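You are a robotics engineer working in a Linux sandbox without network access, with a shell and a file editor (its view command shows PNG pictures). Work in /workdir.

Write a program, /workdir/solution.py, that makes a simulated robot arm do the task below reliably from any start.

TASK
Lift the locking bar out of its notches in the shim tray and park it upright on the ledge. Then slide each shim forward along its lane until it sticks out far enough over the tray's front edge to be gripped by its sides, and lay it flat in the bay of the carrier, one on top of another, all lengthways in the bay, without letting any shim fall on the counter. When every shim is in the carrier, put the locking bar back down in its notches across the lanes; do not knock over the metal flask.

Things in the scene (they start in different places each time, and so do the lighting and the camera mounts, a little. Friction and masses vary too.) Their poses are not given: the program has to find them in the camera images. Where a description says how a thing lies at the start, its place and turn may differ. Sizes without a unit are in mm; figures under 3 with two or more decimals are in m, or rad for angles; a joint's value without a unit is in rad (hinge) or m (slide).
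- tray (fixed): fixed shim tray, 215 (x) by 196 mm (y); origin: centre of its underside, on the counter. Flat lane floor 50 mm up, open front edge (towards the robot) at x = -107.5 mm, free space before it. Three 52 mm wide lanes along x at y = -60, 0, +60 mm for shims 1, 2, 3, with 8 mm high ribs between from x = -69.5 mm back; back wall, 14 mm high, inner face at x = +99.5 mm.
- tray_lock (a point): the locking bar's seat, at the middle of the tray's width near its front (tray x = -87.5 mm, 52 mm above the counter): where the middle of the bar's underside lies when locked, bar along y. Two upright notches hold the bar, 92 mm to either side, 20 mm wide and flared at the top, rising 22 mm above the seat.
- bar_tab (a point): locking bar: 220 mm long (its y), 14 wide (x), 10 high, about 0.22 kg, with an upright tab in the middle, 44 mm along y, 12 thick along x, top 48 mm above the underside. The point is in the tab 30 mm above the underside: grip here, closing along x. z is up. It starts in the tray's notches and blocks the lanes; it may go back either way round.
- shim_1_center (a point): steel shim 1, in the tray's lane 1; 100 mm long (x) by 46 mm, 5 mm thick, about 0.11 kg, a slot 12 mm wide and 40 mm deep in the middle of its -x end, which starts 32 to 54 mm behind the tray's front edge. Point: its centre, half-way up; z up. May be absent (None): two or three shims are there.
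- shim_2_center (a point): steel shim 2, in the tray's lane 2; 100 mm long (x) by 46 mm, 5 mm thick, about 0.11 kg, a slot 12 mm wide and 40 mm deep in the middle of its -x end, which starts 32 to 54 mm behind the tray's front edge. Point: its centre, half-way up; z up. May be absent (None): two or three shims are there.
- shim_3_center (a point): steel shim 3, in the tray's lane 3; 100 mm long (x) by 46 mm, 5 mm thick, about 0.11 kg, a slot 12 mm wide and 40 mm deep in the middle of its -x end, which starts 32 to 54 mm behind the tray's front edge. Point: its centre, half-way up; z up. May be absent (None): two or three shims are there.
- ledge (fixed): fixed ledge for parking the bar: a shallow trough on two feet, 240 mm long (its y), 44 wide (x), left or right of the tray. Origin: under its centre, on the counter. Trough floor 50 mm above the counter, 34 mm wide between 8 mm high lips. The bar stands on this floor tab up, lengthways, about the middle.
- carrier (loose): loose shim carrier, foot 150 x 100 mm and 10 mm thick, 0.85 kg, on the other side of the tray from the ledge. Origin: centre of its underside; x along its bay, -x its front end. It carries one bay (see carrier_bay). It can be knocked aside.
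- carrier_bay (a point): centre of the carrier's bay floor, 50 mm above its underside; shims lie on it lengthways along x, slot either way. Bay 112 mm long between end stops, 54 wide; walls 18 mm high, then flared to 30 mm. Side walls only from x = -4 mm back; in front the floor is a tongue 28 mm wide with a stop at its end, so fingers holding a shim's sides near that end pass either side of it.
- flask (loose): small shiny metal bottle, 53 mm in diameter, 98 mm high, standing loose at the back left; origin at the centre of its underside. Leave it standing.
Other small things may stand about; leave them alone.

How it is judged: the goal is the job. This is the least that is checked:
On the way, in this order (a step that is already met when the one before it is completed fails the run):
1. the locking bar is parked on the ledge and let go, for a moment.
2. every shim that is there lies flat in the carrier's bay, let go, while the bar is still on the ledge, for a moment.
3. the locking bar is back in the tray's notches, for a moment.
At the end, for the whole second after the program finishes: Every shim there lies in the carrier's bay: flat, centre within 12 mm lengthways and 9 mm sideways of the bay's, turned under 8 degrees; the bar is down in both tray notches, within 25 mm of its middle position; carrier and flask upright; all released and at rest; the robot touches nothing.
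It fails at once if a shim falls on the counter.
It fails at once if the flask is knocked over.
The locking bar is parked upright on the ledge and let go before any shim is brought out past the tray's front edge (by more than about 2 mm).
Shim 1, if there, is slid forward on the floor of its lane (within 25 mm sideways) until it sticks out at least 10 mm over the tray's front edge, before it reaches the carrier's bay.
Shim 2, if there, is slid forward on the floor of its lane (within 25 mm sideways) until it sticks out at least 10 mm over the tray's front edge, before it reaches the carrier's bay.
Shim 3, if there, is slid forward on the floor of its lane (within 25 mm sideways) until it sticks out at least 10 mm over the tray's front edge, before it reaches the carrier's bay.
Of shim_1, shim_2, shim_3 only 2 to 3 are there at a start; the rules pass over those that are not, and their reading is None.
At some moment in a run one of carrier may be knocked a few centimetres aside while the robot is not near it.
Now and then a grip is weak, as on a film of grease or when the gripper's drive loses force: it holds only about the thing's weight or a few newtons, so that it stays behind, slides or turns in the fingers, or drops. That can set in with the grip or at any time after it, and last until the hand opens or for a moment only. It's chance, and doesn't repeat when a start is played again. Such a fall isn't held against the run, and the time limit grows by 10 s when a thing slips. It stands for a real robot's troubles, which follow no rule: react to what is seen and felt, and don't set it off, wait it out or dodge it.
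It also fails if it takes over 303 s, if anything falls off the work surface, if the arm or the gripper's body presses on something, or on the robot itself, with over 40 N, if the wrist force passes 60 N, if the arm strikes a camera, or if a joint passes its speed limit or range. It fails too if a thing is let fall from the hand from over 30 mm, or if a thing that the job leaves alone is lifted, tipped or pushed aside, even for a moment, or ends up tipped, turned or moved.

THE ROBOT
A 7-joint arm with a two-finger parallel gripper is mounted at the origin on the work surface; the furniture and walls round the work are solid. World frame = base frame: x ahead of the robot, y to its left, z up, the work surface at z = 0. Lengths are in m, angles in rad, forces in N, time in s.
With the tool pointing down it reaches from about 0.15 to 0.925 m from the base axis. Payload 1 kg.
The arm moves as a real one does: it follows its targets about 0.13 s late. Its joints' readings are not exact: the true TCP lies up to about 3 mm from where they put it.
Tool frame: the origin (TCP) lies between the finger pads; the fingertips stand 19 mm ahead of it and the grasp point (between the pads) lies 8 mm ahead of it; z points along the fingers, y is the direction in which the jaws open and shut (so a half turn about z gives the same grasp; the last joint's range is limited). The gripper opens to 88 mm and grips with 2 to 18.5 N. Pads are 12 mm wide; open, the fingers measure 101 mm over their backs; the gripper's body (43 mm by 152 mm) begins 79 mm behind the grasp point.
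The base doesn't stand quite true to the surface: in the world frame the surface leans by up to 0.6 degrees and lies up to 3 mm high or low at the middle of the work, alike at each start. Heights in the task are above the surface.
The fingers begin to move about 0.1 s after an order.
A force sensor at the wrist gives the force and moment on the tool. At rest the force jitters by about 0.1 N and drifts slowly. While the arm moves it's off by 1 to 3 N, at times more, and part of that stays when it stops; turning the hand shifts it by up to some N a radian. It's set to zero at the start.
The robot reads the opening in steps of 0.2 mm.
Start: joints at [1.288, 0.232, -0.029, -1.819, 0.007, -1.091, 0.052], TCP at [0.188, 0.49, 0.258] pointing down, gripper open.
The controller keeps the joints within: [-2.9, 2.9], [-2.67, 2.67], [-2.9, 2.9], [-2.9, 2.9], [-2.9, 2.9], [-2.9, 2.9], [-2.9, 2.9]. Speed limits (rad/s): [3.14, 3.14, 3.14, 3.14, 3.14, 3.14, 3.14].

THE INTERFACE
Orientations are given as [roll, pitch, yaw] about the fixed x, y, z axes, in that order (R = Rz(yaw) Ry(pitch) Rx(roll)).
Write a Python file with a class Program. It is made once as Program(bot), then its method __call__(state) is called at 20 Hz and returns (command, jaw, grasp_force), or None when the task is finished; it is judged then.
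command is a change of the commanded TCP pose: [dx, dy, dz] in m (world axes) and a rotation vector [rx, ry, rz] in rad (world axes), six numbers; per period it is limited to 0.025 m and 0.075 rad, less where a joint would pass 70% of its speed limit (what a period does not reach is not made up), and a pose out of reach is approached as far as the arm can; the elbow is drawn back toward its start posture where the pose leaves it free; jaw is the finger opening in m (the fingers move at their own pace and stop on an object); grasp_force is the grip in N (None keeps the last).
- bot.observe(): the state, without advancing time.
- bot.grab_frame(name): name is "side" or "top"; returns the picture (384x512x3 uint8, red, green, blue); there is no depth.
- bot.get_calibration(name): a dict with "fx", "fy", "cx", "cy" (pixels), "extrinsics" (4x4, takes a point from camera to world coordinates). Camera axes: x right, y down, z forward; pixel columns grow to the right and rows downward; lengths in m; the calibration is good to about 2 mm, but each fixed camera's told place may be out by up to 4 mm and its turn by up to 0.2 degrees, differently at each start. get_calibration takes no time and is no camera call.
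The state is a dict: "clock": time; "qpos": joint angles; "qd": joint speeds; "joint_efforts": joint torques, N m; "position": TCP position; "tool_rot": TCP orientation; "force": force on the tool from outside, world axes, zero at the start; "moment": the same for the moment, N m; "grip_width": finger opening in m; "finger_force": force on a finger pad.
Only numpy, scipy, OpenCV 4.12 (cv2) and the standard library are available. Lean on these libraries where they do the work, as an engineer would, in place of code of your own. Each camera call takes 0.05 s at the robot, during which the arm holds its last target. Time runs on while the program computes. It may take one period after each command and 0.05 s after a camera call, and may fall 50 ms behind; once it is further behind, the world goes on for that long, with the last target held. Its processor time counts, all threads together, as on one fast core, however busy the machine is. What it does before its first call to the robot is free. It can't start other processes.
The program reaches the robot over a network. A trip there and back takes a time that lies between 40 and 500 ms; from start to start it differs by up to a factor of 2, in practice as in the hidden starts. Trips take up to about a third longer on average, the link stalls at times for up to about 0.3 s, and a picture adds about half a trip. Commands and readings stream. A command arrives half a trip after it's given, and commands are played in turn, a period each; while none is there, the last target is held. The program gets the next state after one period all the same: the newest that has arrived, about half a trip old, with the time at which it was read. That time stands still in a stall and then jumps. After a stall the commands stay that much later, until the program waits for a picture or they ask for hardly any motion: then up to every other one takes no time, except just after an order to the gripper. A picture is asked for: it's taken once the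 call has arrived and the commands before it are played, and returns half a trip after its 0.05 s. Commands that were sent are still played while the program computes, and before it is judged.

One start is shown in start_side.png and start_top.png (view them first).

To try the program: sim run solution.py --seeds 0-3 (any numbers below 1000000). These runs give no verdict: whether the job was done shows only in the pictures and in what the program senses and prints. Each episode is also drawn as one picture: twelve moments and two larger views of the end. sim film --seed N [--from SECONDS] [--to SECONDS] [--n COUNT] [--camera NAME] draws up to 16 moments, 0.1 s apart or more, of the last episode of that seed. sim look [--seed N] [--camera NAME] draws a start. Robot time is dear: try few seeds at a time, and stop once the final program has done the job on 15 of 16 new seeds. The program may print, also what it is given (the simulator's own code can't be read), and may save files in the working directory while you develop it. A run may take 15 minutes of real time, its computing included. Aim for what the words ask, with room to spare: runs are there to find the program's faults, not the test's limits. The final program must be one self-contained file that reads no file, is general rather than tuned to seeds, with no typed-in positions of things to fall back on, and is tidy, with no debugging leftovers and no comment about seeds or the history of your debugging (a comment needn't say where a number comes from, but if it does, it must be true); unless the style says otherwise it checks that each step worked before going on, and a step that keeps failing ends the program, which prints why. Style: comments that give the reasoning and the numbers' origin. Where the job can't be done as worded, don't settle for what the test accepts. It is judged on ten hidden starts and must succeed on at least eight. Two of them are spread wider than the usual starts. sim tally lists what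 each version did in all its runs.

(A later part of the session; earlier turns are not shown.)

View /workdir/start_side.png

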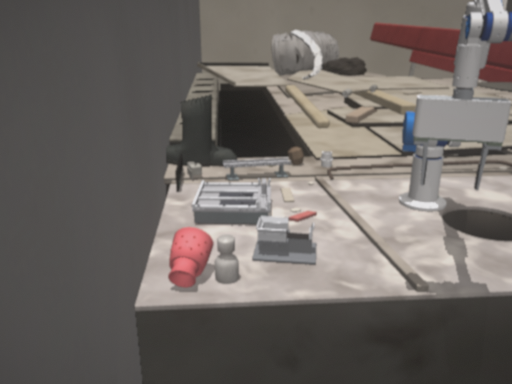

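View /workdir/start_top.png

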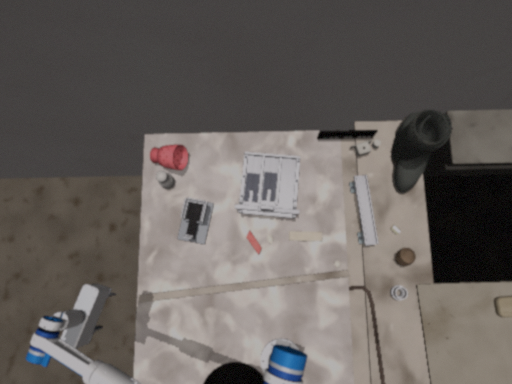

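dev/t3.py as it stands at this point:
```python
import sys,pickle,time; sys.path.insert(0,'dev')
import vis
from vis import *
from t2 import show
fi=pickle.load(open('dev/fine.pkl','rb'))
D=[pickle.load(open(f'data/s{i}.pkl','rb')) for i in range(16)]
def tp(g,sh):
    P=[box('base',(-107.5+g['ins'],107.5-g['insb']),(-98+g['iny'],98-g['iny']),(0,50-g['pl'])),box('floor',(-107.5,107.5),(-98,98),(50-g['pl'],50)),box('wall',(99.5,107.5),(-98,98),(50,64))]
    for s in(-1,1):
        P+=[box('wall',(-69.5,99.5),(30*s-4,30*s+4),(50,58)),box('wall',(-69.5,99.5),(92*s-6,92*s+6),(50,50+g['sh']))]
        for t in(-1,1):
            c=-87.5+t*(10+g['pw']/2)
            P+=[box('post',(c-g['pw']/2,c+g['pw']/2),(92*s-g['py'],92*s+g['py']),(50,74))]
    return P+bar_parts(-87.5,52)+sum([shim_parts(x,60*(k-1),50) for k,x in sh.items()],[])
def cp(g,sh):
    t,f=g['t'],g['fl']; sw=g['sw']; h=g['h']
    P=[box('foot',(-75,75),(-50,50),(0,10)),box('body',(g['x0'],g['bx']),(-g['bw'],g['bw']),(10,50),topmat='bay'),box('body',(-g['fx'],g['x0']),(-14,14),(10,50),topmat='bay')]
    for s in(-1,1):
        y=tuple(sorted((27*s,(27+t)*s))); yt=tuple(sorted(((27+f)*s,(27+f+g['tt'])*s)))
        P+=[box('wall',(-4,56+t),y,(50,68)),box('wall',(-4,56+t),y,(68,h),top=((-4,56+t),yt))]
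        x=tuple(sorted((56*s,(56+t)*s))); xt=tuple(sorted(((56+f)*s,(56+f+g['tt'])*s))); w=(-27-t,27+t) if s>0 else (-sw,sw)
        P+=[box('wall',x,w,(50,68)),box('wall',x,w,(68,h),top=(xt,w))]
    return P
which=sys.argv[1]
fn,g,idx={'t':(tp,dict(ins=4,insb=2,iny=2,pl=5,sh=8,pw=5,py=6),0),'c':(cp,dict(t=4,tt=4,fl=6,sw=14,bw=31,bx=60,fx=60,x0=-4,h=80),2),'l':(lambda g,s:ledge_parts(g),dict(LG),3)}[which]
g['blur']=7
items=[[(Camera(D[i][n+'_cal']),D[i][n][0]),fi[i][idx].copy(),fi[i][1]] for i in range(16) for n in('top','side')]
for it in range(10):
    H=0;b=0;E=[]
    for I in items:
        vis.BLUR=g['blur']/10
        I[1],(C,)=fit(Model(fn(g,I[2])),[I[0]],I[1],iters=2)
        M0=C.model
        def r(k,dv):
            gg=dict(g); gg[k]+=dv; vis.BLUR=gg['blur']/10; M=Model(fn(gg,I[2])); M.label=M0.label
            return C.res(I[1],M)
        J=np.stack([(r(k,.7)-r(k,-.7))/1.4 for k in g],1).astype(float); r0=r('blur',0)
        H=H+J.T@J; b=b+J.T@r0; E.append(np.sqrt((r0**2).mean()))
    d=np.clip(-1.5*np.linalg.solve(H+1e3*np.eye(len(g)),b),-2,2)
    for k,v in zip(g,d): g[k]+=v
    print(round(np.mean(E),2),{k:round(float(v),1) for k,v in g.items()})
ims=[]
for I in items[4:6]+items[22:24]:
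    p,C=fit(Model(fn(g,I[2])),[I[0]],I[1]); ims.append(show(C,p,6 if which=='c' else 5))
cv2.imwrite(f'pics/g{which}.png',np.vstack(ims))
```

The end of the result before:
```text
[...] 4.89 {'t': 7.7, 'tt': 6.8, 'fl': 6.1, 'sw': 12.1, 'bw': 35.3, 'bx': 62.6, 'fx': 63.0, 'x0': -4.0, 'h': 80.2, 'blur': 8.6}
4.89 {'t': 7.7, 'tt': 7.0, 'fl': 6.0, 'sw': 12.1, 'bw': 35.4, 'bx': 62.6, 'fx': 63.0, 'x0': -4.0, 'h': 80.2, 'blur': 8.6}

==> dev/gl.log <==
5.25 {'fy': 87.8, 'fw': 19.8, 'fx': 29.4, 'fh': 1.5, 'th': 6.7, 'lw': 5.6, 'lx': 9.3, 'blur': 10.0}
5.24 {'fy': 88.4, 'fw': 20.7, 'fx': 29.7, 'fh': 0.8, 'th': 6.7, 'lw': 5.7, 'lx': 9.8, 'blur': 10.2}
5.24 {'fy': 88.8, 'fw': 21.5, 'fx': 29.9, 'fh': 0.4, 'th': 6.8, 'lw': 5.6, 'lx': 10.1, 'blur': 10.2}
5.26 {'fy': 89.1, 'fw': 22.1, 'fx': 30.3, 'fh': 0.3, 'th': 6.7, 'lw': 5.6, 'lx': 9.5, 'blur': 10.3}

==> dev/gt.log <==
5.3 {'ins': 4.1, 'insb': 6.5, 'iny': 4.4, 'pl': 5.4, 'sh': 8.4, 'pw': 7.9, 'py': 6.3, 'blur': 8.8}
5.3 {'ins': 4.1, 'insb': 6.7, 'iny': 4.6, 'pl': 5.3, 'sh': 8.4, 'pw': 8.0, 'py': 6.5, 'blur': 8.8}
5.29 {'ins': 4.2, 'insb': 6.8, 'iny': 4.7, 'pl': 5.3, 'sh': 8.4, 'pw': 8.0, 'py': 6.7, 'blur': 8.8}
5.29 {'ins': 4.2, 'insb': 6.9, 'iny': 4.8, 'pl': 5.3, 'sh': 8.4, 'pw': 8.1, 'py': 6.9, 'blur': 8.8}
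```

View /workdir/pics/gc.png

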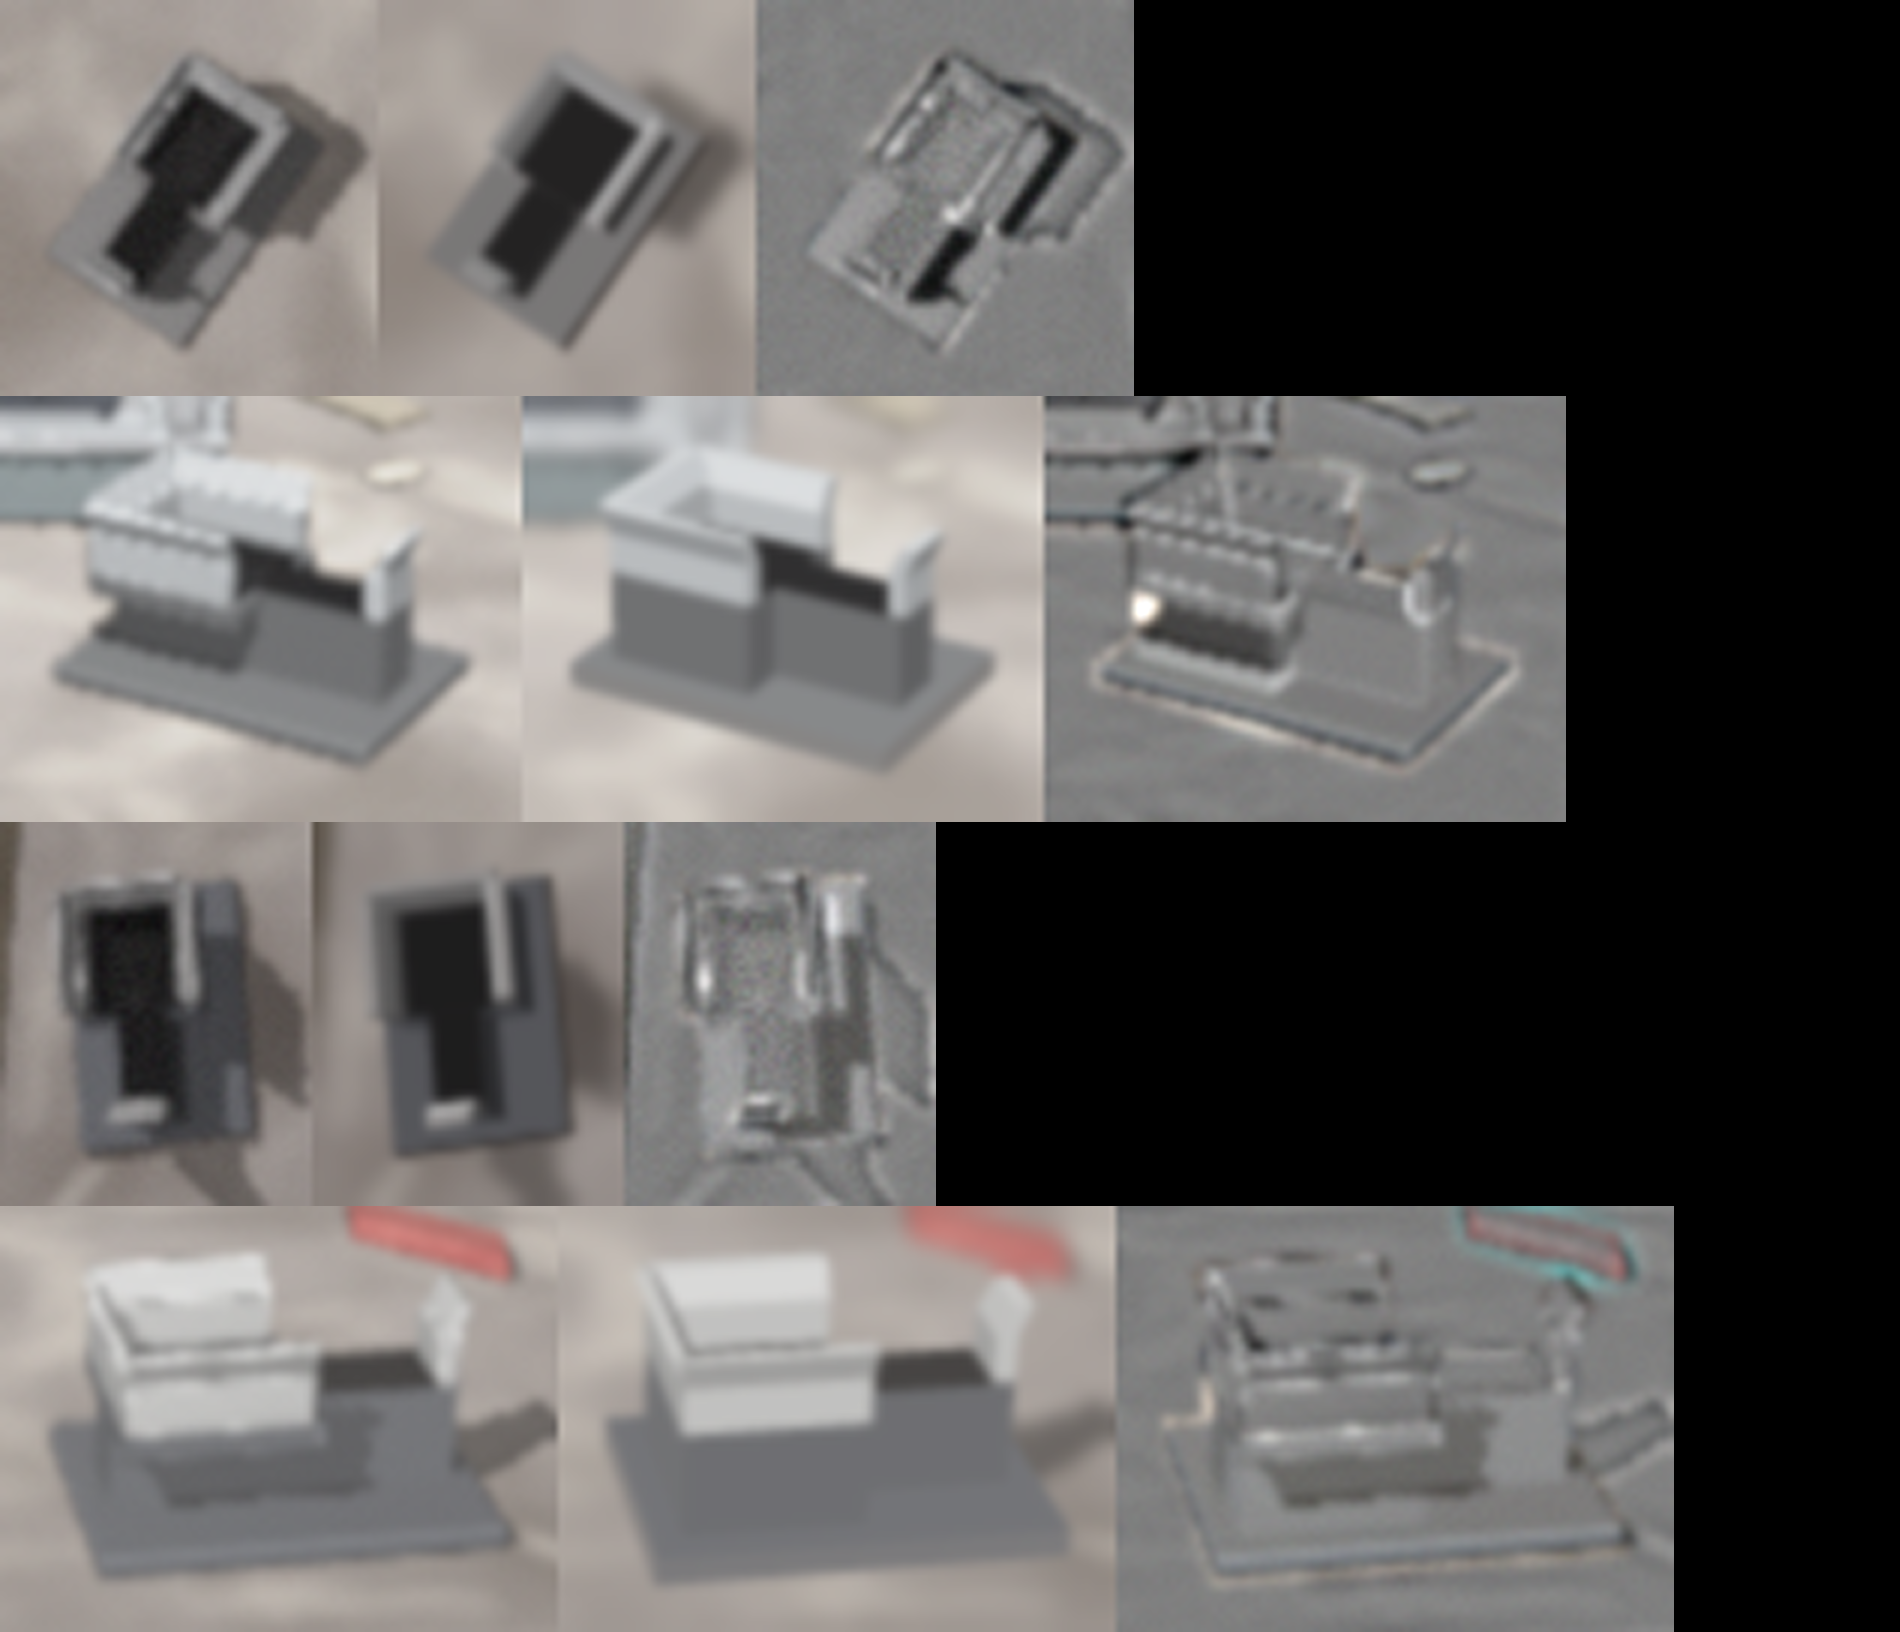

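```bash
cd /workdir; python3 - <<'E'
s=open('dev/t3.py').read()
s=s.replace("""P=[box('foot',(-75,75),(-50,50),(0,10)),box('body',(g['x0'],g['bx']),(-g['bw'],g['bw']),(10,50),topmat='bay'),box('body',(-g['fx'],g['x0']),(-14,14),(10,50),topmat='bay')]""",
"""P=[box('foot',(-75,75),(-50,50),(0,10)),box('body',(-g['fx'],g['bx']),(-g['pw'],g['pw']),(10,50-g['pl'])),box('plate',(-4,56+t),(-27-t,27+t),(50-g['pl'],50),topmat='bay'),box('body',(-g['fx'],-4),(-14,14),(50-g['pl'],50),topmat='bay')]""")
s=s.replace("dict(t=4,tt=4,fl=6,sw=14,bw=31,bx=60,fx=60,x0=-4,h=80)","dict(t=6,tt=5,fl=6,sw=12,pw=14,bx=60,fx=62,pl=4,h=80)")
open('dev/t3.py','w').write(s)
E
python3 dev/t3.py c | tail -2 &
cat dev/vis.py > dev/exp1.py; cat >> dev/exp1.py <<'E'
import pickle
def down(yaw): return Rotation.from_euler('xyz',[np.pi,0,yaw])
class Program:
    def __init__(s,bot):
        s.bot=bot; s.log=[]; s.g=s.run(); s.jaw=.088; s.force=5; s.tag=''
    def __call__(s,st):
        s.st=st
        try: c=next(s.g)
        except StopIteration:
            pickle.dump(s.log,open('/workdir/data/exp1.pkl','wb')); return None
        s.log.append((s.tag,s.p.copy(),s.jaw,st))
        return c,s.jaw,s.force
    def step(s,p,R):
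        c=np.r_[p-s.p,(R*s.R.inv()).as_rotvec()]; s.p,s.R=p,R; return c
    def wait(s,n):
        for _ in range(n): yield np.zeros(6)
    def move(s,p,R=None,v=.2,w=10):
        R=R or s.R; p0,R0=s.p,s.R; rv=(R*R0.inv()).as_rotvec()
        n=int(20*max(np.linalg.norm(p-p0)/v*1.5,np.linalg.norm(rv)/.7,.4))
        for i in range(1,n+1):
            u=i/n;u=u*u*(3-2*u); yield s.step(p0+(p-p0)*u,Rotation.from_rotvec(rv*u)*R0)
        yield from s.wait(w)
    def touch(s,v=.005,lim=4):
        f0=s.st['force'][2]
        while s.st['force'][2]-f0<lim and s.p[2]>.055: yield s.step(s.p-[0,0,v*.05],s.R)
        yield from s.wait(15)
    def run(s):
        s.p=s.st['position'].copy(); s.R=Rotation.from_euler('xyz',s.st['tool_rot'])
        T=np.array([.605,-.0234,0]); yaw=np.radians(-8.7); W=lambda *a:T+rotz(yaw)@np.array(a)*MM
        s.jaw=.02; s.tag='go'
        yield from s.move(W(72,0,200),down(yaw)); s.tag='down'
        yield from s.move(W(72,0,50+19+10),w=20); s.tag='touch'
        yield from s.touch(); z=s.st['position'][2]; T[2]=z-.069; s.tag='up'
        yield from s.move(W(72,0,90)); s.jaw=.056
        yield from s.move(W(72,38,90))
        yield from s.move(W(72,38,72)); s.tag='rib'
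        pics=[s.bot.grab_frame(n) for n in('top','side')]
        s.force=3; s.jaw=0; yield from s.wait(30); s.force=8; yield from s.wait(15); s.jaw=.056; yield from s.wait(15);s.tag='x'
        yield from s.move(W(72,22,72)); s.tag='rib2'
        s.force=3; s.jaw=0; yield from s.wait(30); s.jaw=.056; yield from s.wait(15);s.tag='x'
        yield from s.move(W(72,22,100))
        yield from s.move(W(95,0,100),down(yaw+np.pi/2))
        yield from s.move(W(95,0,75)); s.tag='back'
        pics+=[s.bot.grab_frame(n) for n in('top','side')]
        s.force=3; s.jaw=0; yield from s.wait(30); s.jaw=.056; yield from s.wait(15);s.tag='x'
        yield from s.move(W(95,0,130)); s.jaw=.02
        yield from s.move(W(-75,-60,130),down(yaw))
        yield from s.move(W(-50,-60,76)); s.tag='touch2'
        yield from s.touch(.01,3); s.tag='x'
        yield from s.move(W(-50,-60,130))
        pickle.dump(pics,open('/workdir/data/exp1p.pkl','wb'))
E
sim run dev/exp1.py --seeds 0; wait; python3 - <<'E'
import pickle,numpy as np
np.set_printoptions(suppress=True,precision=2,linewidth=200)
L=pickle.load(open('/workdir/data/exp1.pkl','rb'))
for i,(t,p,j,s) in enumerate(L):
    if i%(2 if t in('touch','rib','touch2') else 6)==0: print(t,'%.2f'%s['clock'],p*1e3,(s['position']-p)*1e3,s['force'],s['moment']*100,j,'%.1f %.1f'%(s['grip_width']*1e3,s['finger_force']))
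E
```

```text
5.1 {'t': 7.5, 'tt': 6.8, 'fl': 5.6, 'sw': 12.5, 'pw': 13.9, 'bx': 63.7, 'fx': 63.0, 'pl': 6.3, 'h': 80.1, 'blur': 8.2}
5.09 {'t': 7.5, 'tt': 6.9, 'fl': 5.5, 'sw': 12.5, 'pw': 13.9, 'bx': 63.8, 'fx': 62.9, 'pl': 6.6, 'h': 80.1, 'blur': 8.2}
seed 0: ran (36.77 s)
  peaks (forces smoothed over 0.04 s; joint_speed as a share of its limit): {'wrist_N': 28.26, 'joint_speed': 0.31}
seed 0 drawn, picture: /workdir/pics/film_17_0.png
1 run
go 0.00 [187.71 489.78 257.11] [-0.13  0.14  0.01] [0. 0. 0.] [-0.16 -0.1  -0.24] 0.02 88.0 0.0
go 0.27 [193.58 483.48 256.42] [-5.9   6.38  1.04] [-0.06 -0.11 -0.06] [ 0.01  0.52 -0.45] 0.02 70.9 0.0
go 0.57 [207.46 468.58 254.8 ] [-11.63  12.89   1.79] [ 0.02  0.44 -0.68] [ 0.85  0.7  -0.25] 0.02 21.8 0.0
go 0.87 [228.33 446.2  252.36] [-16.66  18.49   2.38] [ 0.27 -0.28 -0.38] [ 0.11 -1.71 -0.43] 0.02 20.1 0.0
go 1.17 [255.13 417.44 249.23] [-21.24  23.45   2.92] [ 1.14 -0.13 -0.39] [-0.19 -2.34 -0.91] 0.02 20.1 0.0
go 1.47 [286.85 383.41 245.52] [-25.03  27.57   3.37] [ 1.67 -0.34 -0.19] [-0.9  -5.18 -0.54] 0.02 20.1 0.0
go 1.77 [322.44 345.22 241.36] [-28.02  30.83   3.72] [ 2.11  0.27 -0.54] [-2.48 -7.92 -1.58] 0.02 20.1 0.0
go 2.07 [360.88 303.98 236.86] [-30.21  33.19   4.81] [ 3.25 -1.59 -0.28] [ -4.82 -10.76  -1.39] 0.02 20.1 0.0
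go 2.37 [401.13 260.81 232.16] [-32.43  33.91   3.72] [ 3.36 -1.62 -0.42] [ -6.69 -13.07  -2.12] 0.02 20.1 0.0
go 2.67 [442.15 216.79 227.36] [-33.37  34.42   3.57] [ 4.59 -2.3  -0.25] [ -7.61 -15.63  -3.68] 0.02 20.1 0.0
go 2.97 [482.91 173.06 222.6 ] [-33.26  34.23   3.55] [ 5.59 -2.81  0.51] [-10.04 -17.85  -4.52] 0.02 20.1 0.0
go 3.27 [522.38 130.71 217.98] [-32.    33.21   3.42] [ 6.13 -4.05  0.48] [-14.36 -19.72  -5.28] 0.02 20.1 0.0
go 3.57 [559.52  90.86 213.64] [-30.08  30.48   3.29] [ 6.35 -5.75 -0.11] [-16.15 -20.05  -6.13] 0.02 20.1 0.0
go 3.87 [593.31  54.61 209.69] [-27.4   26.19   3.14] [ 7.13 -5.51 -0.32] [-19.06 -22.49  -6.65] 0.02 20.1 0.0
go 4.17 [622.7   23.08 206.25] [-23.45  23.49   2.91] [ 6.74 -7.34 -0.04] [-20.99 -22.36  -7.42] 0.02 20.1 0.0
go 4.47 [646.66  -2.63 203.45] [-18.51  20.27   2.47] [ 6.99 -6.54 -0.6 ] [-24.2  -23.85  -8.48] 0.02 20.1 0.0
go 4.77 [664.17 -21.41 201.4 ] [-13.24  14.8    1.9 ] [ 6.57 -8.41  0.05] [-26.43 -23.59  -9.08] 0.02 20.1 0.0
go 5.07 [674.17 -32.15 200.23] [-7.25  8.36  1.21] [ 7.29 -8.47 -0.55] [-27.52 -24.76  -9.62] 0.02 20.1 0.0
go 5.37 [676.17 -34.29 200.  ] [-0.96  1.61  0.49] [ 7.22 -8.25  0.07] [-27.2  -24.13  -9.59] 0.02 20.1 0.0
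go 5.67 [676.17 -34.29 200.  ] [ 0.85  0.62 -0.27] [ 7.32 -8.33  0.22] [-28.19 -24.27  -9.87] 0.02 20.1 0.0
down 5.97 [676.17 -34.29 184.73] [ 0.43  0.43 15.54] [ 7.29 -8.47  0.25] [-28.46 -24.45 -10.09] 0.02 20.1 0.0
down 6.27 [676.17 -34.29 129.46] [ 0.62  0.36 46.75] [ 6.43 -8.88  0.39] [-27.9  -24.07  -9.99] 0.02 20.1 0.0
down 6.57 [676.17 -34.29  83.15] [-0.16  0.44 35.03] [ 6.46 -9.17 -0.22] [-28.27 -23.97  -9.9 ] 0.02 20.1 0.0
down 6.87 [676.17 -34.29  79.  ] [-0.4   0.39  1.92] [ 7.2  -8.27  0.14] [-27.95 -23.91  -9.49] 0.02 20.1 0.0
down 7.17 [676.17 -34.29  79.  ] [ 0.2   0.34 -0.28] [ 7.17 -8.17  0.41] [-27.32 -24.2   -9.02] 0.02 20.1 0.0
down 7.47 [676.17 -34.29  79.  ] [0.19 0.36 0.11] [ 7.23 -8.48  0.06] [-28.54 -24.29  -9.5 ] 0.02 20.1 0.0
touch 7.77 [676.17 -34.29  78.5 ] [0.2  0.36 0.85] [ 7.38 -8.37  0.02] [-27.92 -25.48  -9.7 ] 0.02 20.1 0.0
touch 7.87 [676.17 -34.29  78.  ] [0.22 0.35 1.36] [ 7.34 -8.36  0.05] [-28.   -24.88  -9.89] 0.02 20.1 0.0
touch 7.97 [676.17 -34.29  77.5 ] [0.23 0.35 1.57] [ 7.27 -8.37 -0.  ] [-28.68 -24.83 -10.82] 0.02 20.1 0.0
touch 8.07 [676.17 -34.29  77.  ] [0.22 0.36 1.66] [ 7.25 -8.25  0.1 ] [-28.17 -25.5   -9.89] 0.02 20.1 0.0
touch 8.17 [676.17 -34.29  76.5 ] [0.24 0.35 1.78] [ 7.19 -8.33  0.12] [-27.51 -24.87  -9.68] 0.02 20.1 0.0
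touch 8.27 [676.17 -34.29  76.  ] [0.28 0.35 1.93] [ 7.27 -8.25  0.12] [-27.87 -24.16  -9.81] 0.02 20.1 0.0
touch 8.37 [676.17 -34.29  75.5 ] [0.31 0.37 2.07] [ 7.2  -8.57  0.1 ] [-27.99 -24.33 -10.16] 0.02 20.1 0.0
touch 8.47 [676.17 -34.29  75.  ] [0.35 0.36 2.23] [ 7.07 -8.43  0.26] [-27.88 -24.2   -9.45] 0.02 20.1 0.0
touch 8.57 [676.17 -34.29  74.5 ] [0.39 0.36 2.41] [ 7.33 -8.35  0.14] [-28.54 -24.14  -9.64] 0.02 20.1 0.0
touch 8.67 [676.17 -34.29  74.  ] [0.43 0.36 2.51] [ 7.18 -8.62  0.05] [-28.61 -24.55 -10.44] 0.02 20.1 0.0
touch 8.77 [676.17 -34.29  73.5 ] [0.35 0.37 2.2 ] [ 7.47 -8.39  0.04] [-27.72 -23.95  -9.91] 0.02 20.1 0.0
touch 8.87 [676.17 -34.29  73.  ] [0.26 0.35 1.88] [ 7.12 -8.35 -0.03] [-28.32 -24.62 -10.14] 0.02 20.1 0.0
touch 8.97 [676.17 -34.29  72.5 ] [0.23 0.36 1.73] [ 7.04 -8.62  0.32] [-28.   -24.28  -9.51] 0.02 20.1 0.0
touch 9.07 [676.17 -34.29  72.  ] [0.21 0.35 1.64] [ 7.04 -8.61  0.08] [-28.52 -24.08  -9.94] 0.02 20.1 0.0
touch 9.17 [676.17 -34.29  71.5 ] [0.21 0.36 1.6 ] [ 7.19 -8.49  0.15] [-28.73 -24.09  -9.49] 0.02 20.1 0.0
touch 9.27 [676.17 -34.29  71.  ] [0.21 0.36 1.59] [ 7.36 -8.45  0.29] [-28.23 -23.66  -9.99] 0.02 20.1 0.0
touch 9.37 [676.17 -34.29  70.5 ] [0.2  0.36 1.58] [ 7.37 -8.45  0.13] [-27.95 -24.96  -9.84] 0.02 20.1 0.0
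touch 9.47 [676.17 -34.29  70.  ] [0.21 0.36 1.58] [ 7.24 -8.58  0.2 ] [-28.08 -24.4   -9.34] 0.02 20.1 0.0
touch 9.57 [676.17 -34.29  69.5 ] [0.2  0.36 1.57] [ 7.29 -8.5   0.22] [-28.36 -24.39 -10.46] 0.02 20.1 0.0
touch 9.67 [676.17 -34.29  69.  ] [0.19 0.35 1.56] [ 7.06 -8.67  0.23] [-28.74 -24.21  -9.7 ] 0.02 20.1 0.0
touch 9.77 [676.17 -34.29  68.5 ] [0.2  0.36 1.56] [ 7.04 -8.47  0.24] [-29.15 -24.59  -9.7 ] 0.02 20.1 0.0
touch 9.87 [676.17 -34.29  68.  ] [0.2  0.36 1.57] [ 7.15 -8.56  0.07] [-28.47 -24.15  -9.94] 0.02 20.1 0.0
touch 9.97 [676.17 -34.29  67.5 ] [0.2  0.36 1.57] [ 6.93 -8.58  0.02] [-28.69 -24.01 -10.46] 0.02 20.1 0.0
touch 10.07 [676.17 -34.29  67.  ] [0.2  0.36 1.56] [ 7.18 -8.53  0.22] [-28.67 -24.77  -9.79] 0.02 20.1 0.0
touch 10.17 [676.17 -34.29  66.5 ] [0.2  0.37 1.56] [ 7.06 -8.28  0.27] [-27.84 -24.62  -9.93] 0.02 20.1 0.0
touch 10.27 [676.17 -34.29  66.  ] [0.2  0.35 1.57] [ 7.14 -8.41  0.08] [-28.32 -24.46  -9.78] 0.02 20.1 0.0
touch 10.37 [676.17 -34.29  65.5 ] [0.21 0.37 1.57] [ 7.13 -8.58  0.23] [-28.83 -24.14 -10.68] 0.02 20.1 0.0
touch 10.47 [676.17 -34.29  65.  ] [0.2  0.37 1.56] [ 7.43 -8.24  0.29] [-28.91 -25.28  -9.84] 0.02 20.1 0.0
touch 10.57 [676.17 -34.29  64.5 ] [0.2  0.35 1.57] [ 7.15 -8.55  0.18] [-28.16 -24.69  -9.92] 0.02 20.1 0.0
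touch 10.67 [676.17 -34.29  64.  ] [0.2  0.36 1.57] [ 7.42 -8.47  0.38] [-28.04 -25.01 -10.12] 0.02 20.1 0.0
touch 10.77 [676.17 -34.29  63.5 ] [0.2  0.36 1.66] [ 6.81 -8.23  1.66] [-24.54 -18.84  -9.12] 0.02 20.1 0.6
touch 10.87 [676.17 -34.29  63.  ] [0.23 0.36 2.13] [ 5.8  -8.15  3.44] [-18.22   2.05  -7.86] 0.02 20.1 1.6
touch 10.97 [676.17 -34.29  63.  ] [0.25 0.37 2.08] [ 4.49 -7.91  6.07] [-11.95  23.85  -5.94] 0.02 20.1 2.9
touch 11.07 [676.17 -34.29  63.  ] [0.25 0.34 2.06] [ 3.7  -7.73  7.87] [-7.03 40.88 -5.46] 0.02 20.1 3.8
touch 11.17 [676.17 -34.29  63.  ] [0.26 0.34 2.04] [ 2.93 -7.74  9.09] [-5.09 50.99 -4.95] 0.02 20.1 4.4
touch 11.27 [676.17 -34.29  63.  ] [0.26 0.35 2.02] [ 2.5  -7.61 10.14] [-2.68 62.97 -5.21] 0.02 20.1 5.0
touch 11.37 [676.17 -34.29  63.  ] [0.28 0.35 2.02] [ 1.81 -7.55 11.26] [-0.57 73.2  -5.2 ] 0.02 20.1 5.5
touch 11.47 [676.17 -34.29  63.  ] [0.27 0.34 2.  ] [ 1.27 -7.45 12.17] [ 1.62 82.61 -4.63] 0.02 20.1 6.0
touch 11.57 [676.17 -34.29  63.  ] [0.28 0.35 1.98] [ 1.08 -7.34 13.15] [ 2.79 88.77 -4.44] 0.02 20.1 6.5
up 11.67 [676.17 -34.29  63.99] [0.28 0.35 0.99] [ 0.73 -7.5  13.61] [ 4.1  92.88 -5.26] 0.02 20.1 6.7
up 11.97 [676.17 -34.29  84.99] [ -0.51   0.47 -18.64] [ 7.3  -8.44 -0.59] [-28.49 -24.7  -10.45] 0.02 20.1 0.0
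up 12.27 [676.17 -34.29  85.98] [ 0.2   0.29 -0.51] [ 6.99 -8.36  0.02] [-28.09 -23.76  -9.72] 0.02 20.1 0.0
up 12.57 [676.42 -32.68  85.98] [-0.28 -1.25 -0.05] [ 7.12 -8.18 -0.16] [-27.95 -23.91  -9.71] 0.056 20.1 0.0
up 12.87 [681.67   1.66  85.98] [ -4.1  -29.56   1.03] [ 6.88 -9.06 -0.04] [-32.1  -23.49 -10.64] 0.056 37.2 0.0
up 13.17 [681.92   3.27  85.98] [0.33 0.65 1.04] [ 7.13 -8.16  0.24] [-26.81 -24.03  -9.62] 0.056 56.0 0.0
up 13.47 [681.92   3.27  85.2 ] [0.21 1.01 1.25] [ 7.08 -8.42 -0.05] [-28.89 -23.64  -9.59] 0.056 56.0 0.0
up 13.77 [681.92   3.27  68.75] [ 1.35  0.56 14.58] [ 7.14 -8.44  0.8 ] [-27.71 -24.67  -9.85] 0.056 56.0 0.0
up 14.07 [681.92   3.27  67.98] [0.06 0.4  0.46] [ 7.22 -8.13  0.13] [-28.76 -24.82  -9.8 ] 0.056 56.0 0.0
rib 14.37 [681.92   3.27  67.98] [0.3  0.34 0.24] [ 7.07 -8.29  0.2 ] [-28.41 -24.38  -9.22] 0 56.0 0.0
rib 14.76 [681.92   3.27  67.98] [0.14 0.35 0.11] [ 7.27 -8.43  0.09] [-27.76 -24.38 -10.44] 0 56.0 0.0
rib 14.86 [681.92   3.27  67.98] [0.12 0.37 0.09] [ 7.13 -8.46  0.14] [-28.17 -25.51  -9.81] 0 53.8 0.0
rib 14.96 [681.92   3.27  67.98] [0.12 0.43 0.08] [ 7.17 -8.31  0.17] [-28.44 -24.66  -9.95] 0 38.7 0.0
rib 15.06 [681.92   3.27  67.98] [-0.32 -2.57  0.04] [  5.94 -14.13   0.79] [-138.36   -3.51  -10.01] 0 22.8 3.0
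rib 15.16 [681.92   3.27  67.98] [-0.77 -6.01 -0.  ] [  5.   -14.18   1.62] [-137.56   11.16   -9.84] 0 15.9 3.0
rib 15.26 [681.92   3.27  67.98] [-0.84 -6.55 -0.  ] [  4.93 -14.16   2.05] [-135.14   15.74  -10.3 ] 0 14.9 3.0
rib 15.36 [681.92   3.27  67.98] [-0.87 -6.76 -0.  ] [  4.98 -14.24   2.01] [-135.16   18.29  -10.15] 0 14.4 3.0
rib 15.46 [681.92   3.27  67.98] [-0.87 -6.85  0.  ] [  4.96 -14.02   2.2 ] [-134.76   18.58  -10.22] 0 14.1 3.0
rib 15.56 [681.92   3.27  67.98] [-0.9  -6.96 -0.01] [  4.86 -14.33   2.32] [-135.22   16.81  -10.89] 0 14.1 3.0
rib 15.66 [681.92   3.27  67.98] [-0.9  -7.03 -0.01] [  4.95 -14.15   2.11] [-134.61   19.32  -10.9 ] 0 13.9 3.0
rib 15.76 [681.92   3.27  67.98] [-0.91 -7.1  -0.01] [  4.93 -14.07   2.42] [-134.61   21.75  -10.84] 0 13.6 3.0
rib 15.86 [681.92   3.27  67.98] [-0.92 -7.18 -0.01] [  4.81 -14.12   2.53] [-135.09   20.25  -10.19] 0 13.6 3.0
rib 15.96 [681.92   3.27  67.98] [-0.93 -7.25 -0.01] [  4.67 -14.05   2.62] [-134.2    22.5   -10.75] 0 13.4 3.0
rib 16.06 [681.92   3.27  67.98] [-0.94 -7.31 -0.02] [  4.88 -14.1    2.5 ] [-134.6    21.15  -10.38] 0 13.4 3.0
rib 16.16 [681.92   3.27  67.98] [-0.95 -7.37 -0.  ] [  4.65 -13.9    2.53] [-133.78   23.13  -10.31] 0 13.1 3.0
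rib 16.26 [681.92   3.27  67.98] [-1.34 -9.87 -0.02] [  5.37 -13.9    2.24] [-123.26    7.41  -15.1 ] 0 7.9 7.0
rib 16.36 [681.92   3.27  67.98] [-1.34 -9.9  -0.  ] [  5.86 -15.39   1.81] [-160.02    0.04   -8.18] 0 7.9 8.0
rib 16.46 [681.92   3.27  67.98] [-1.35 -9.91 -0.  ] [  5.79 -15.39   1.79] [-156.18    0.84   -8.3 ] 0 7.9 8.0
rib 16.56 [681.92   3.27  67.98] [-1.34 -9.91 -0.  ] [  5.69 -15.4    1.72] [-157.2     1.25   -8.02] 0 7.9 8.0
rib 16.66 [681.92   3.27  67.98] [-1.34 -9.92 -0.01] [  5.77 -15.35   1.78] [-156.52    1.24   -7.89] 0 7.9 8.0
rib 16.76 [681.92   3.27  67.98] [-1.34 -9.91  0.  ] [  5.71 -15.23   1.74] [-156.64    1.92   -8.6 ] 0 7.9 8.0
rib 16.86 [681.92   3.27  67.98] [-1.34 -9.9  -0.  ] [  5.76 -15.35   1.78] [-156.93    0.86   -8.05] 0 7.9 8.0
rib 16.96 [681.92   3.27  67.98] [-1.34 -9.9  -0.01] [  5.72 -15.3    1.74] [-157.28    1.2    -8.28] 0.056 7.9 8.0
rib 17.06 [681.92   3.27  67.98] [-1.34 -9.9  -0.01] [  5.77 -15.22   1.83] [-157.31    1.58   -8.51] 0.056 7.9 8.0
rib 17.16 [681.92   3.27  67.98] [-0.75 -5.77 -0.31] [ 7.07 -8.33  0.43] [-31.58 -25.19 -10.07] 0.056 16.6 0.0
rib 17.26 [681.92   3.27  67.98] [-0.5  -0.34 -0.59] [ 7.19 -8.46  0.07] [-27.98 -24.2   -9.74] 0.056 34.2 0.0
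rib 17.36 [681.92   3.27  67.98] [-0.49  0.91 -0.61] [ 7.09 -8.74 -0.08] [-29.19 -24.55  -9.27] 0.056 51.3 0.0
rib 17.46 [681.92   3.27  67.98] [-0.5   1.31 -0.61] [ 7.13 -8.6  -0.16] [-29.58 -23.91  -9.93] 0.056 55.3 0.0
rib 17.56 [681.92   3.27  67.98] [-0.17  1.44 -0.24] [ 7.02 -8.63 -0.36] [-29.93 -24.48  -9.96] 0.056 56.0 0.0
x 17.66 [681.82   2.59  67.98] [0.22 2.15 0.12] [ 7.01 -8.49 -0.19] [-29.23 -23.29  -9.97] 0.056 56.0 0.0
x 17.96 [679.6  -11.86  67.98] [ 2.77 14.64  0.74] [ 6.99 -7.76  0.31] [-26.82 -23.98  -9.91] 0.056 56.0 0.0
x 18.26 [679.5  -12.54  67.98] [0.58 0.84 0.65] [ 7.1  -8.55  0.03] [-28.84 -23.69  -9.85] 0.056 56.0 0.0
rib2 18.56 [679.5  -12.54  67.98] [0.28 0.36 0.44] [ 7.11 -8.44  0.11] [-28.71 -24.55  -9.39] 0 56.0 0.0
rib2 18.86 [679.5  -12.54  67.98] [0.19 0.36 0.37] [ 7.26 -8.28  0.12] [-28.3  -24.37  -9.66] 0 38.7 0.0
rib2 19.16 [679.5  -12.54  67.98] [0.92 5.52 0.35] [ 8.37 -2.86  0.36] [ 74.91 -45.49 -11.24] 0 7.9 3.0
rib2 19.46 [679.5  -12.54  67.98] [0.93 5.52 0.35] [ 8.39 -2.88  0.42] [ 73.16 -45.67 -10.55] 0 7.9 3.0
rib2 19.76 [679.5  -12.54  67.98] [0.93 5.53 0.35] [ 8.46 -2.76  0.16] [ 74.91 -45.5  -11.35] 0 7.9 3.0
rib2 20.06 [679.5  -12.54  67.98] [0.93 5.53 0.35] [ 8.56 -2.91  0.41] [ 74.5  -45.47 -10.84] 0.056 7.9 3.0
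rib2 20.36 [679.5  -12.54  67.98] [0.48 0.87 0.56] [ 6.93 -8.53 -0.05] [-29.47 -24.1   -9.93] 0.056 25.3 0.0
rib2 20.66 [679.5  -12.54  67.98] [ 0.28 -0.45  0.6 ] [ 7.37 -8.32 -0.11] [-28.52 -25.4   -9.98] 0.056 55.8 0.0
x 20.96 [679.5  -12.54  81.98] [  0.14  -0.5  -13.41] [ 7.55 -8.36  0.05] [-28.44 -25.36 -10.36] 0.056 56.0 0.0
x 21.26 [679.5  -12.54  95.98] [-0.46 -0.65 -8.05] [ 7.89 -8.51  0.21] [-27.73 -24.01  -9.83] 0.056 56.0 0.0
x 21.56 [679.5  -12.54  95.98] [ 0.01 -0.61  0.59] [ 7.27 -8.23 -0.15] [-28.43 -24.68 -10.7 ] 0.056 56.0 0.0
x 21.86 [679.95 -13.13  95.98] [-0.39  0.83  0.53] [ 7.39 -8.42 -0.06] [-28.24 -24.47 -10.17] 0.056 56.0 0.0
x 22.16 [682.05 -15.86  95.98] [-1.53  2.75  0.15] [ 6.85 -7.52 -0.35] [-25.66 -24.31  -9.55] 0.056 56.0 0.0
x 22.46 [685.33 -20.12  95.98] [-2.05  3.86 -0.05] [ 6.59 -5.54 -0.01] [-19.97 -22.92  -7.78] 0.056 56.0 0.0
x 22.76 [689.2  -25.16  95.98] [-2.27  4.35  0.17] [ 5.41 -3.72  0.59] [-11.67 -19.15  -5.34] 0.056 56.0 0.0
x 23.06 [693.07 -30.19  95.98] [-2.46  4.23  1.09] [ 3.37 -1.97  0.64] [ -5.06 -13.53  -2.66] 0.056 56.0 0.0
x 23.36 [696.36 -34.45  95.98] [-2.16  3.53  1.59] [1.73 0.   0.04] [-0.95 -4.17 -0.92] 0.056 56.0 0.0
x 23.66 [698.45 -37.18  95.98] [-1.18  2.2   1.59] [-0.99  0.2  -0.24] [0.74 1.63 0.04] 0.056 56.0 0.0
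x 23.96 [698.91 -37.77  95.98] [0.36 1.01 1.65] [-1.29  0.46 -0.02] [1.72 6.56 0.48] 0.056 56.0 0.0
x 24.26 [698.91 -37.77  95.98] [ 0.1  -0.03  0.72] [-1.66  0.29  0.01] [0.88 5.93 1.37] 0.056 56.0 0.0
x 24.56 [698.91 -37.77  83.48] [ 0.23  0.48 12.84] [-1.94  0.31  0.34] [1.39 7.01 0.37] 0.056 56.0 0.0
x 24.86 [698.91 -37.77  70.98] [1.17 0.34 8.05] [-1.46  0.43 -0.03] [1.1  6.74 0.53] 0.056 56.0 0.0
x 25.16 [698.91 -37.77  70.98] [-0.48  0.46 -0.07] [-1.84  0.03  0.22] [0.96 6.3  0.41] 0.056 56.0 0.0
back 25.75 [698.91 -37.77  70.98] [0.13 0.4  0.34] [-1.89  0.17  0.27] [0.97 6.56 0.47] 0 56.0 0.0
back 26.05 [698.91 -37.77  70.98] [2.   0.06 0.52] [ 4.72 -1.03 -6.01] [ -16.21 -107.08   -1.32] 0 13.1 3.1
back 26.35 [698.91 -37.77  70.98] [ 2.89 -0.08  0.56] [ 4.06 -0.7  -4.49] [-15.11 -98.47  -0.25] 0 11.4 3.0
back 26.65 [698.91 -37.77  70.98] [ 2.83 -0.09  0.58] [ 4.02 -0.78 -4.5 ] [-15.97 -98.94   0.33] 0 11.7 3.0
back 26.92 [698.91 -37.77  70.98] [ 2.8 -0.1  0.6] [ 3.97 -0.76 -4.5 ] [-16.38 -98.74  -0.41] 0 11.7 3.0
back 27.25 [698.91 -37.77  70.98] [ 2.77 -0.09  0.59] [ 4.07 -0.91 -4.58] [-16.54 -98.09  -0.17] 0.056 11.7 3.0
back 27.55 [698.91 -37.77  70.98] [1.18 0.2  0.49] [-2.04  0.35  0.  ] [0.98 7.62 1.11] 0.056 20.6 0.0
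x 27.85 [698.91 -37.77  73.34] [ 0.3   0.48 -1.94] [-2.13  0.28  0.08] [0.85 6.84 0.14] 0.056 55.6 0.0
x 28.15 [698.91 -37.77 123.61] [ -0.33   0.39 -52.15] [-1.78  0.24 -0.19] [0.24 6.78 0.71] 0.056 56.0 0.0
x 28.45 [698.91 -37.77 125.98] [ -0.38   0.36 -25.94] [-2.76 -0.06  0.  ] [0.95 5.8  0.53] 0.056 56.0 0.0
x 28.75 [698.64 -37.82 125.98] [0.62 0.42 0.62] [-2.02  0.33  0.02] [1.7  6.61 0.08] 0.02 56.0 0.0
x 29.05 [686.88 -40.05 125.98] [12.16  2.64  0.98] [-2.01  0.48  0.03] [1.32 6.09 0.52] 0.02 56.0 0.0
x 29.35 [661.66 -44.83 125.98] [33.1   6.52 -0.51] [-1.36  0.48  0.68] [1.78 4.86 0.38] 0.02 23.3 0.0
x 29.65 [628.35 -51.15 125.98] [46.65  9.14 -0.42] [ 0.19  0.5  -0.68] [ 0.59 -1.38 -0.21] 0.02 20.1 0.0
x 29.95 [592.34 -57.98 125.98] [52.59 10.29 -0.31] [ 2.61  0.04 -0.63] [-2.32 -7.77 -1.96] 0.02 20.1 0.0
x 30.15 [559.04 -64.3  125.98] [62.61 12.18 -0.22] [ 3.16 -1.8   0.4 ] [ -5.26 -13.39  -2.82] 0.02 20.1 0.0
x 30.55 [533.81 -69.08 125.98] [40.71  7.99 -0.06] [ 6.27 -5.05  0.04] [-15.3  -20.8   -5.09] 0.02 20.1 0.0
x 30.85 [522.06 -71.31 125.98] [22.8   4.59  0.04] [ 7.11 -6.    0.01] [-22.72 -23.76  -8.02] 0.02 20.1 0.0
x 31.15 [521.79 -71.37 125.98] [4.44 1.09 0.12] [ 7.23 -8.    0.11] [-26.49 -24.72  -9.73] 0.02 20.1 0.0
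x 31.45 [522.85 -71.53 123.66] [-0.7   0.47  2.78] [ 7.4  -8.35  0.19] [-27.61 -24.81 -10.07] 0.02 20.1 0.0
x 31.75 [545.44 -74.98  74.3 ] [-23.42   3.91  52.07] [ 7.25 -8.17  0.05] [-27.8  -24.88  -9.83] 0.02 20.1 0.0
x 32.05 [546.5  -75.15  71.98] [-11.65   2.08  25.55] [ 7.3  -7.74  0.6 ] [-27.3  -23.58  -9.6 ] 0.02 20.1 0.0
touch2 32.35 [546.5  -75.15  71.48] [-0.61  0.2   0.66] [ 6.95 -8.28 -0.07] [-27.93 -24.19  -9.32] 0.02 20.1 0.0
touch2 32.45 [546.5  -75.15  70.48] [-0.03  0.24  1.4 ] [ 7.14 -8.27 -0.01] [-27.53 -24.22  -9.35] 0.02 20.1 0.0
touch2 32.55 [546.5  -75.15  69.48] [0.6  0.34 2.74] [ 7.1 -8.4  0.1] [-27.96 -23.94  -9.25] 0.02 20.1 0.0
touch2 32.65 [546.5  -75.15  68.48] [1.19 0.34 4.18] [ 7.28 -8.63  0.26] [-28.38 -24.55  -9.8 ] 0.02 20.1 0.0
touch2 32.75 [546.5  -75.15  67.48] [1.11 0.36 4.97] [ 7.32 -8.46  0.47] [-28.47 -24.66  -9.56] 0.02 20.1 0.0
touch2 32.85 [546.5  -75.15  66.48] [0.72 0.38 5.11] [ 6.84 -8.57  0.19] [-27.64 -23.64  -9.37] 0.02 20.1 0.0
touch2 32.95 [546.5  -75.15  65.48] [0.6  0.37 5.35] [ 7.21 -8.4   0.14] [-28.24 -23.54  -9.93] 0.02 20.1 0.0
touch2 33.05 [546.5  -75.15  64.48] [0.59 0.36 5.67] [ 7.18 -8.26  0.39] [-28.06 -24.45  -9.95] 0.02 20.1 0.0
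touch2 33.15 [546.5  -75.15  63.48] [0.6  0.35 5.78] [ 7.53 -8.19  0.29] [-27.7  -24.16  -9.43] 0.02 20.1 0.0
touch2 33.25 [546.5  -75.15  62.48] [0.45 0.35 5.43] [ 7.56 -8.22  0.28] [-28.02 -24.46  -9.96] 0.02 20.1 0.0
touch2 33.35 [546.5  -75.15  61.48] [0.32 0.36 5.13] [ 7.71 -8.48  0.31] [-27.82 -24.86 -10.14] 0.02 20.1 0.0
touch2 33.45 [546.5  -75.15  60.48] [0.26 0.36 4.93] [ 7.21 -8.08  0.29] [-27.73 -25.28 -10.05] 0.02 20.1 0.0
touch2 33.55 [546.5  -75.15  60.48] [0.28 0.33 4.49] [ 5.03 -7.53  7.45] [-3.15 15.54 -6.21] 0.02 20.1 3.7
touch2 33.65 [546.5  -75.15  60.48] [0.33 0.33 4.41] [ 2.25 -6.43 15.54] [19.1 68.6 -5.6] 0.02 20.1 7.6
touch2 33.75 [546.5  -75.15  60.48] [0.35 0.32 4.35] [-0.47 -5.69 22.57] [ 37.22 119.63  -4.06] 0.02 20.1 11.2
touch2 33.85 [546.5  -75.15  60.48] [0.36 0.31 4.31] [-2.11 -5.22 26.2 ] [ 46.72 148.    -3.97] 0.02 20.1 13.0
touch2 33.95 [546.5  -75.15  60.48] [0.34 0.32 4.3 ] [-2.38 -5.12 26.66] [ 47.68 152.32  -4.13] 0.02 20.1 13.2
touch2 34.05 [546.5  -75.15  60.48] [0.34 0.33 4.3 ] [-2.43 -5.17 26.62] [ 46.95 153.26  -4.07] 0.02 20.1 13.2
touch2 34.15 [546.5  -75.15  60.48] [0.35 0.33 4.3 ] [-2.16 -5.14 26.57] [ 47.2  152.48  -4.  ] 0.02 20.1 13.2
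x 34.45 [546.5  -75.15  98.66] [  0.34   0.34 -33.89] [-2.45 -5.26 26.55] [ 46.74 152.77  -3.68] 0.02 20.1 13.2
x 34.75 [546.5  -75.15 125.98] [ -2.11   0.76 -55.48] [ 7.17 -8.23 -0.16] [-28.5  -22.1   -8.66] 0.02 20.1 0.0
x 35.05 [546.5  -75.15 125.98] [-0.1   0.26 -4.78] [ 7.39 -8.54  0.15] [-28.24 -25.78 -10.06] 0.02 20.1 0.0
```

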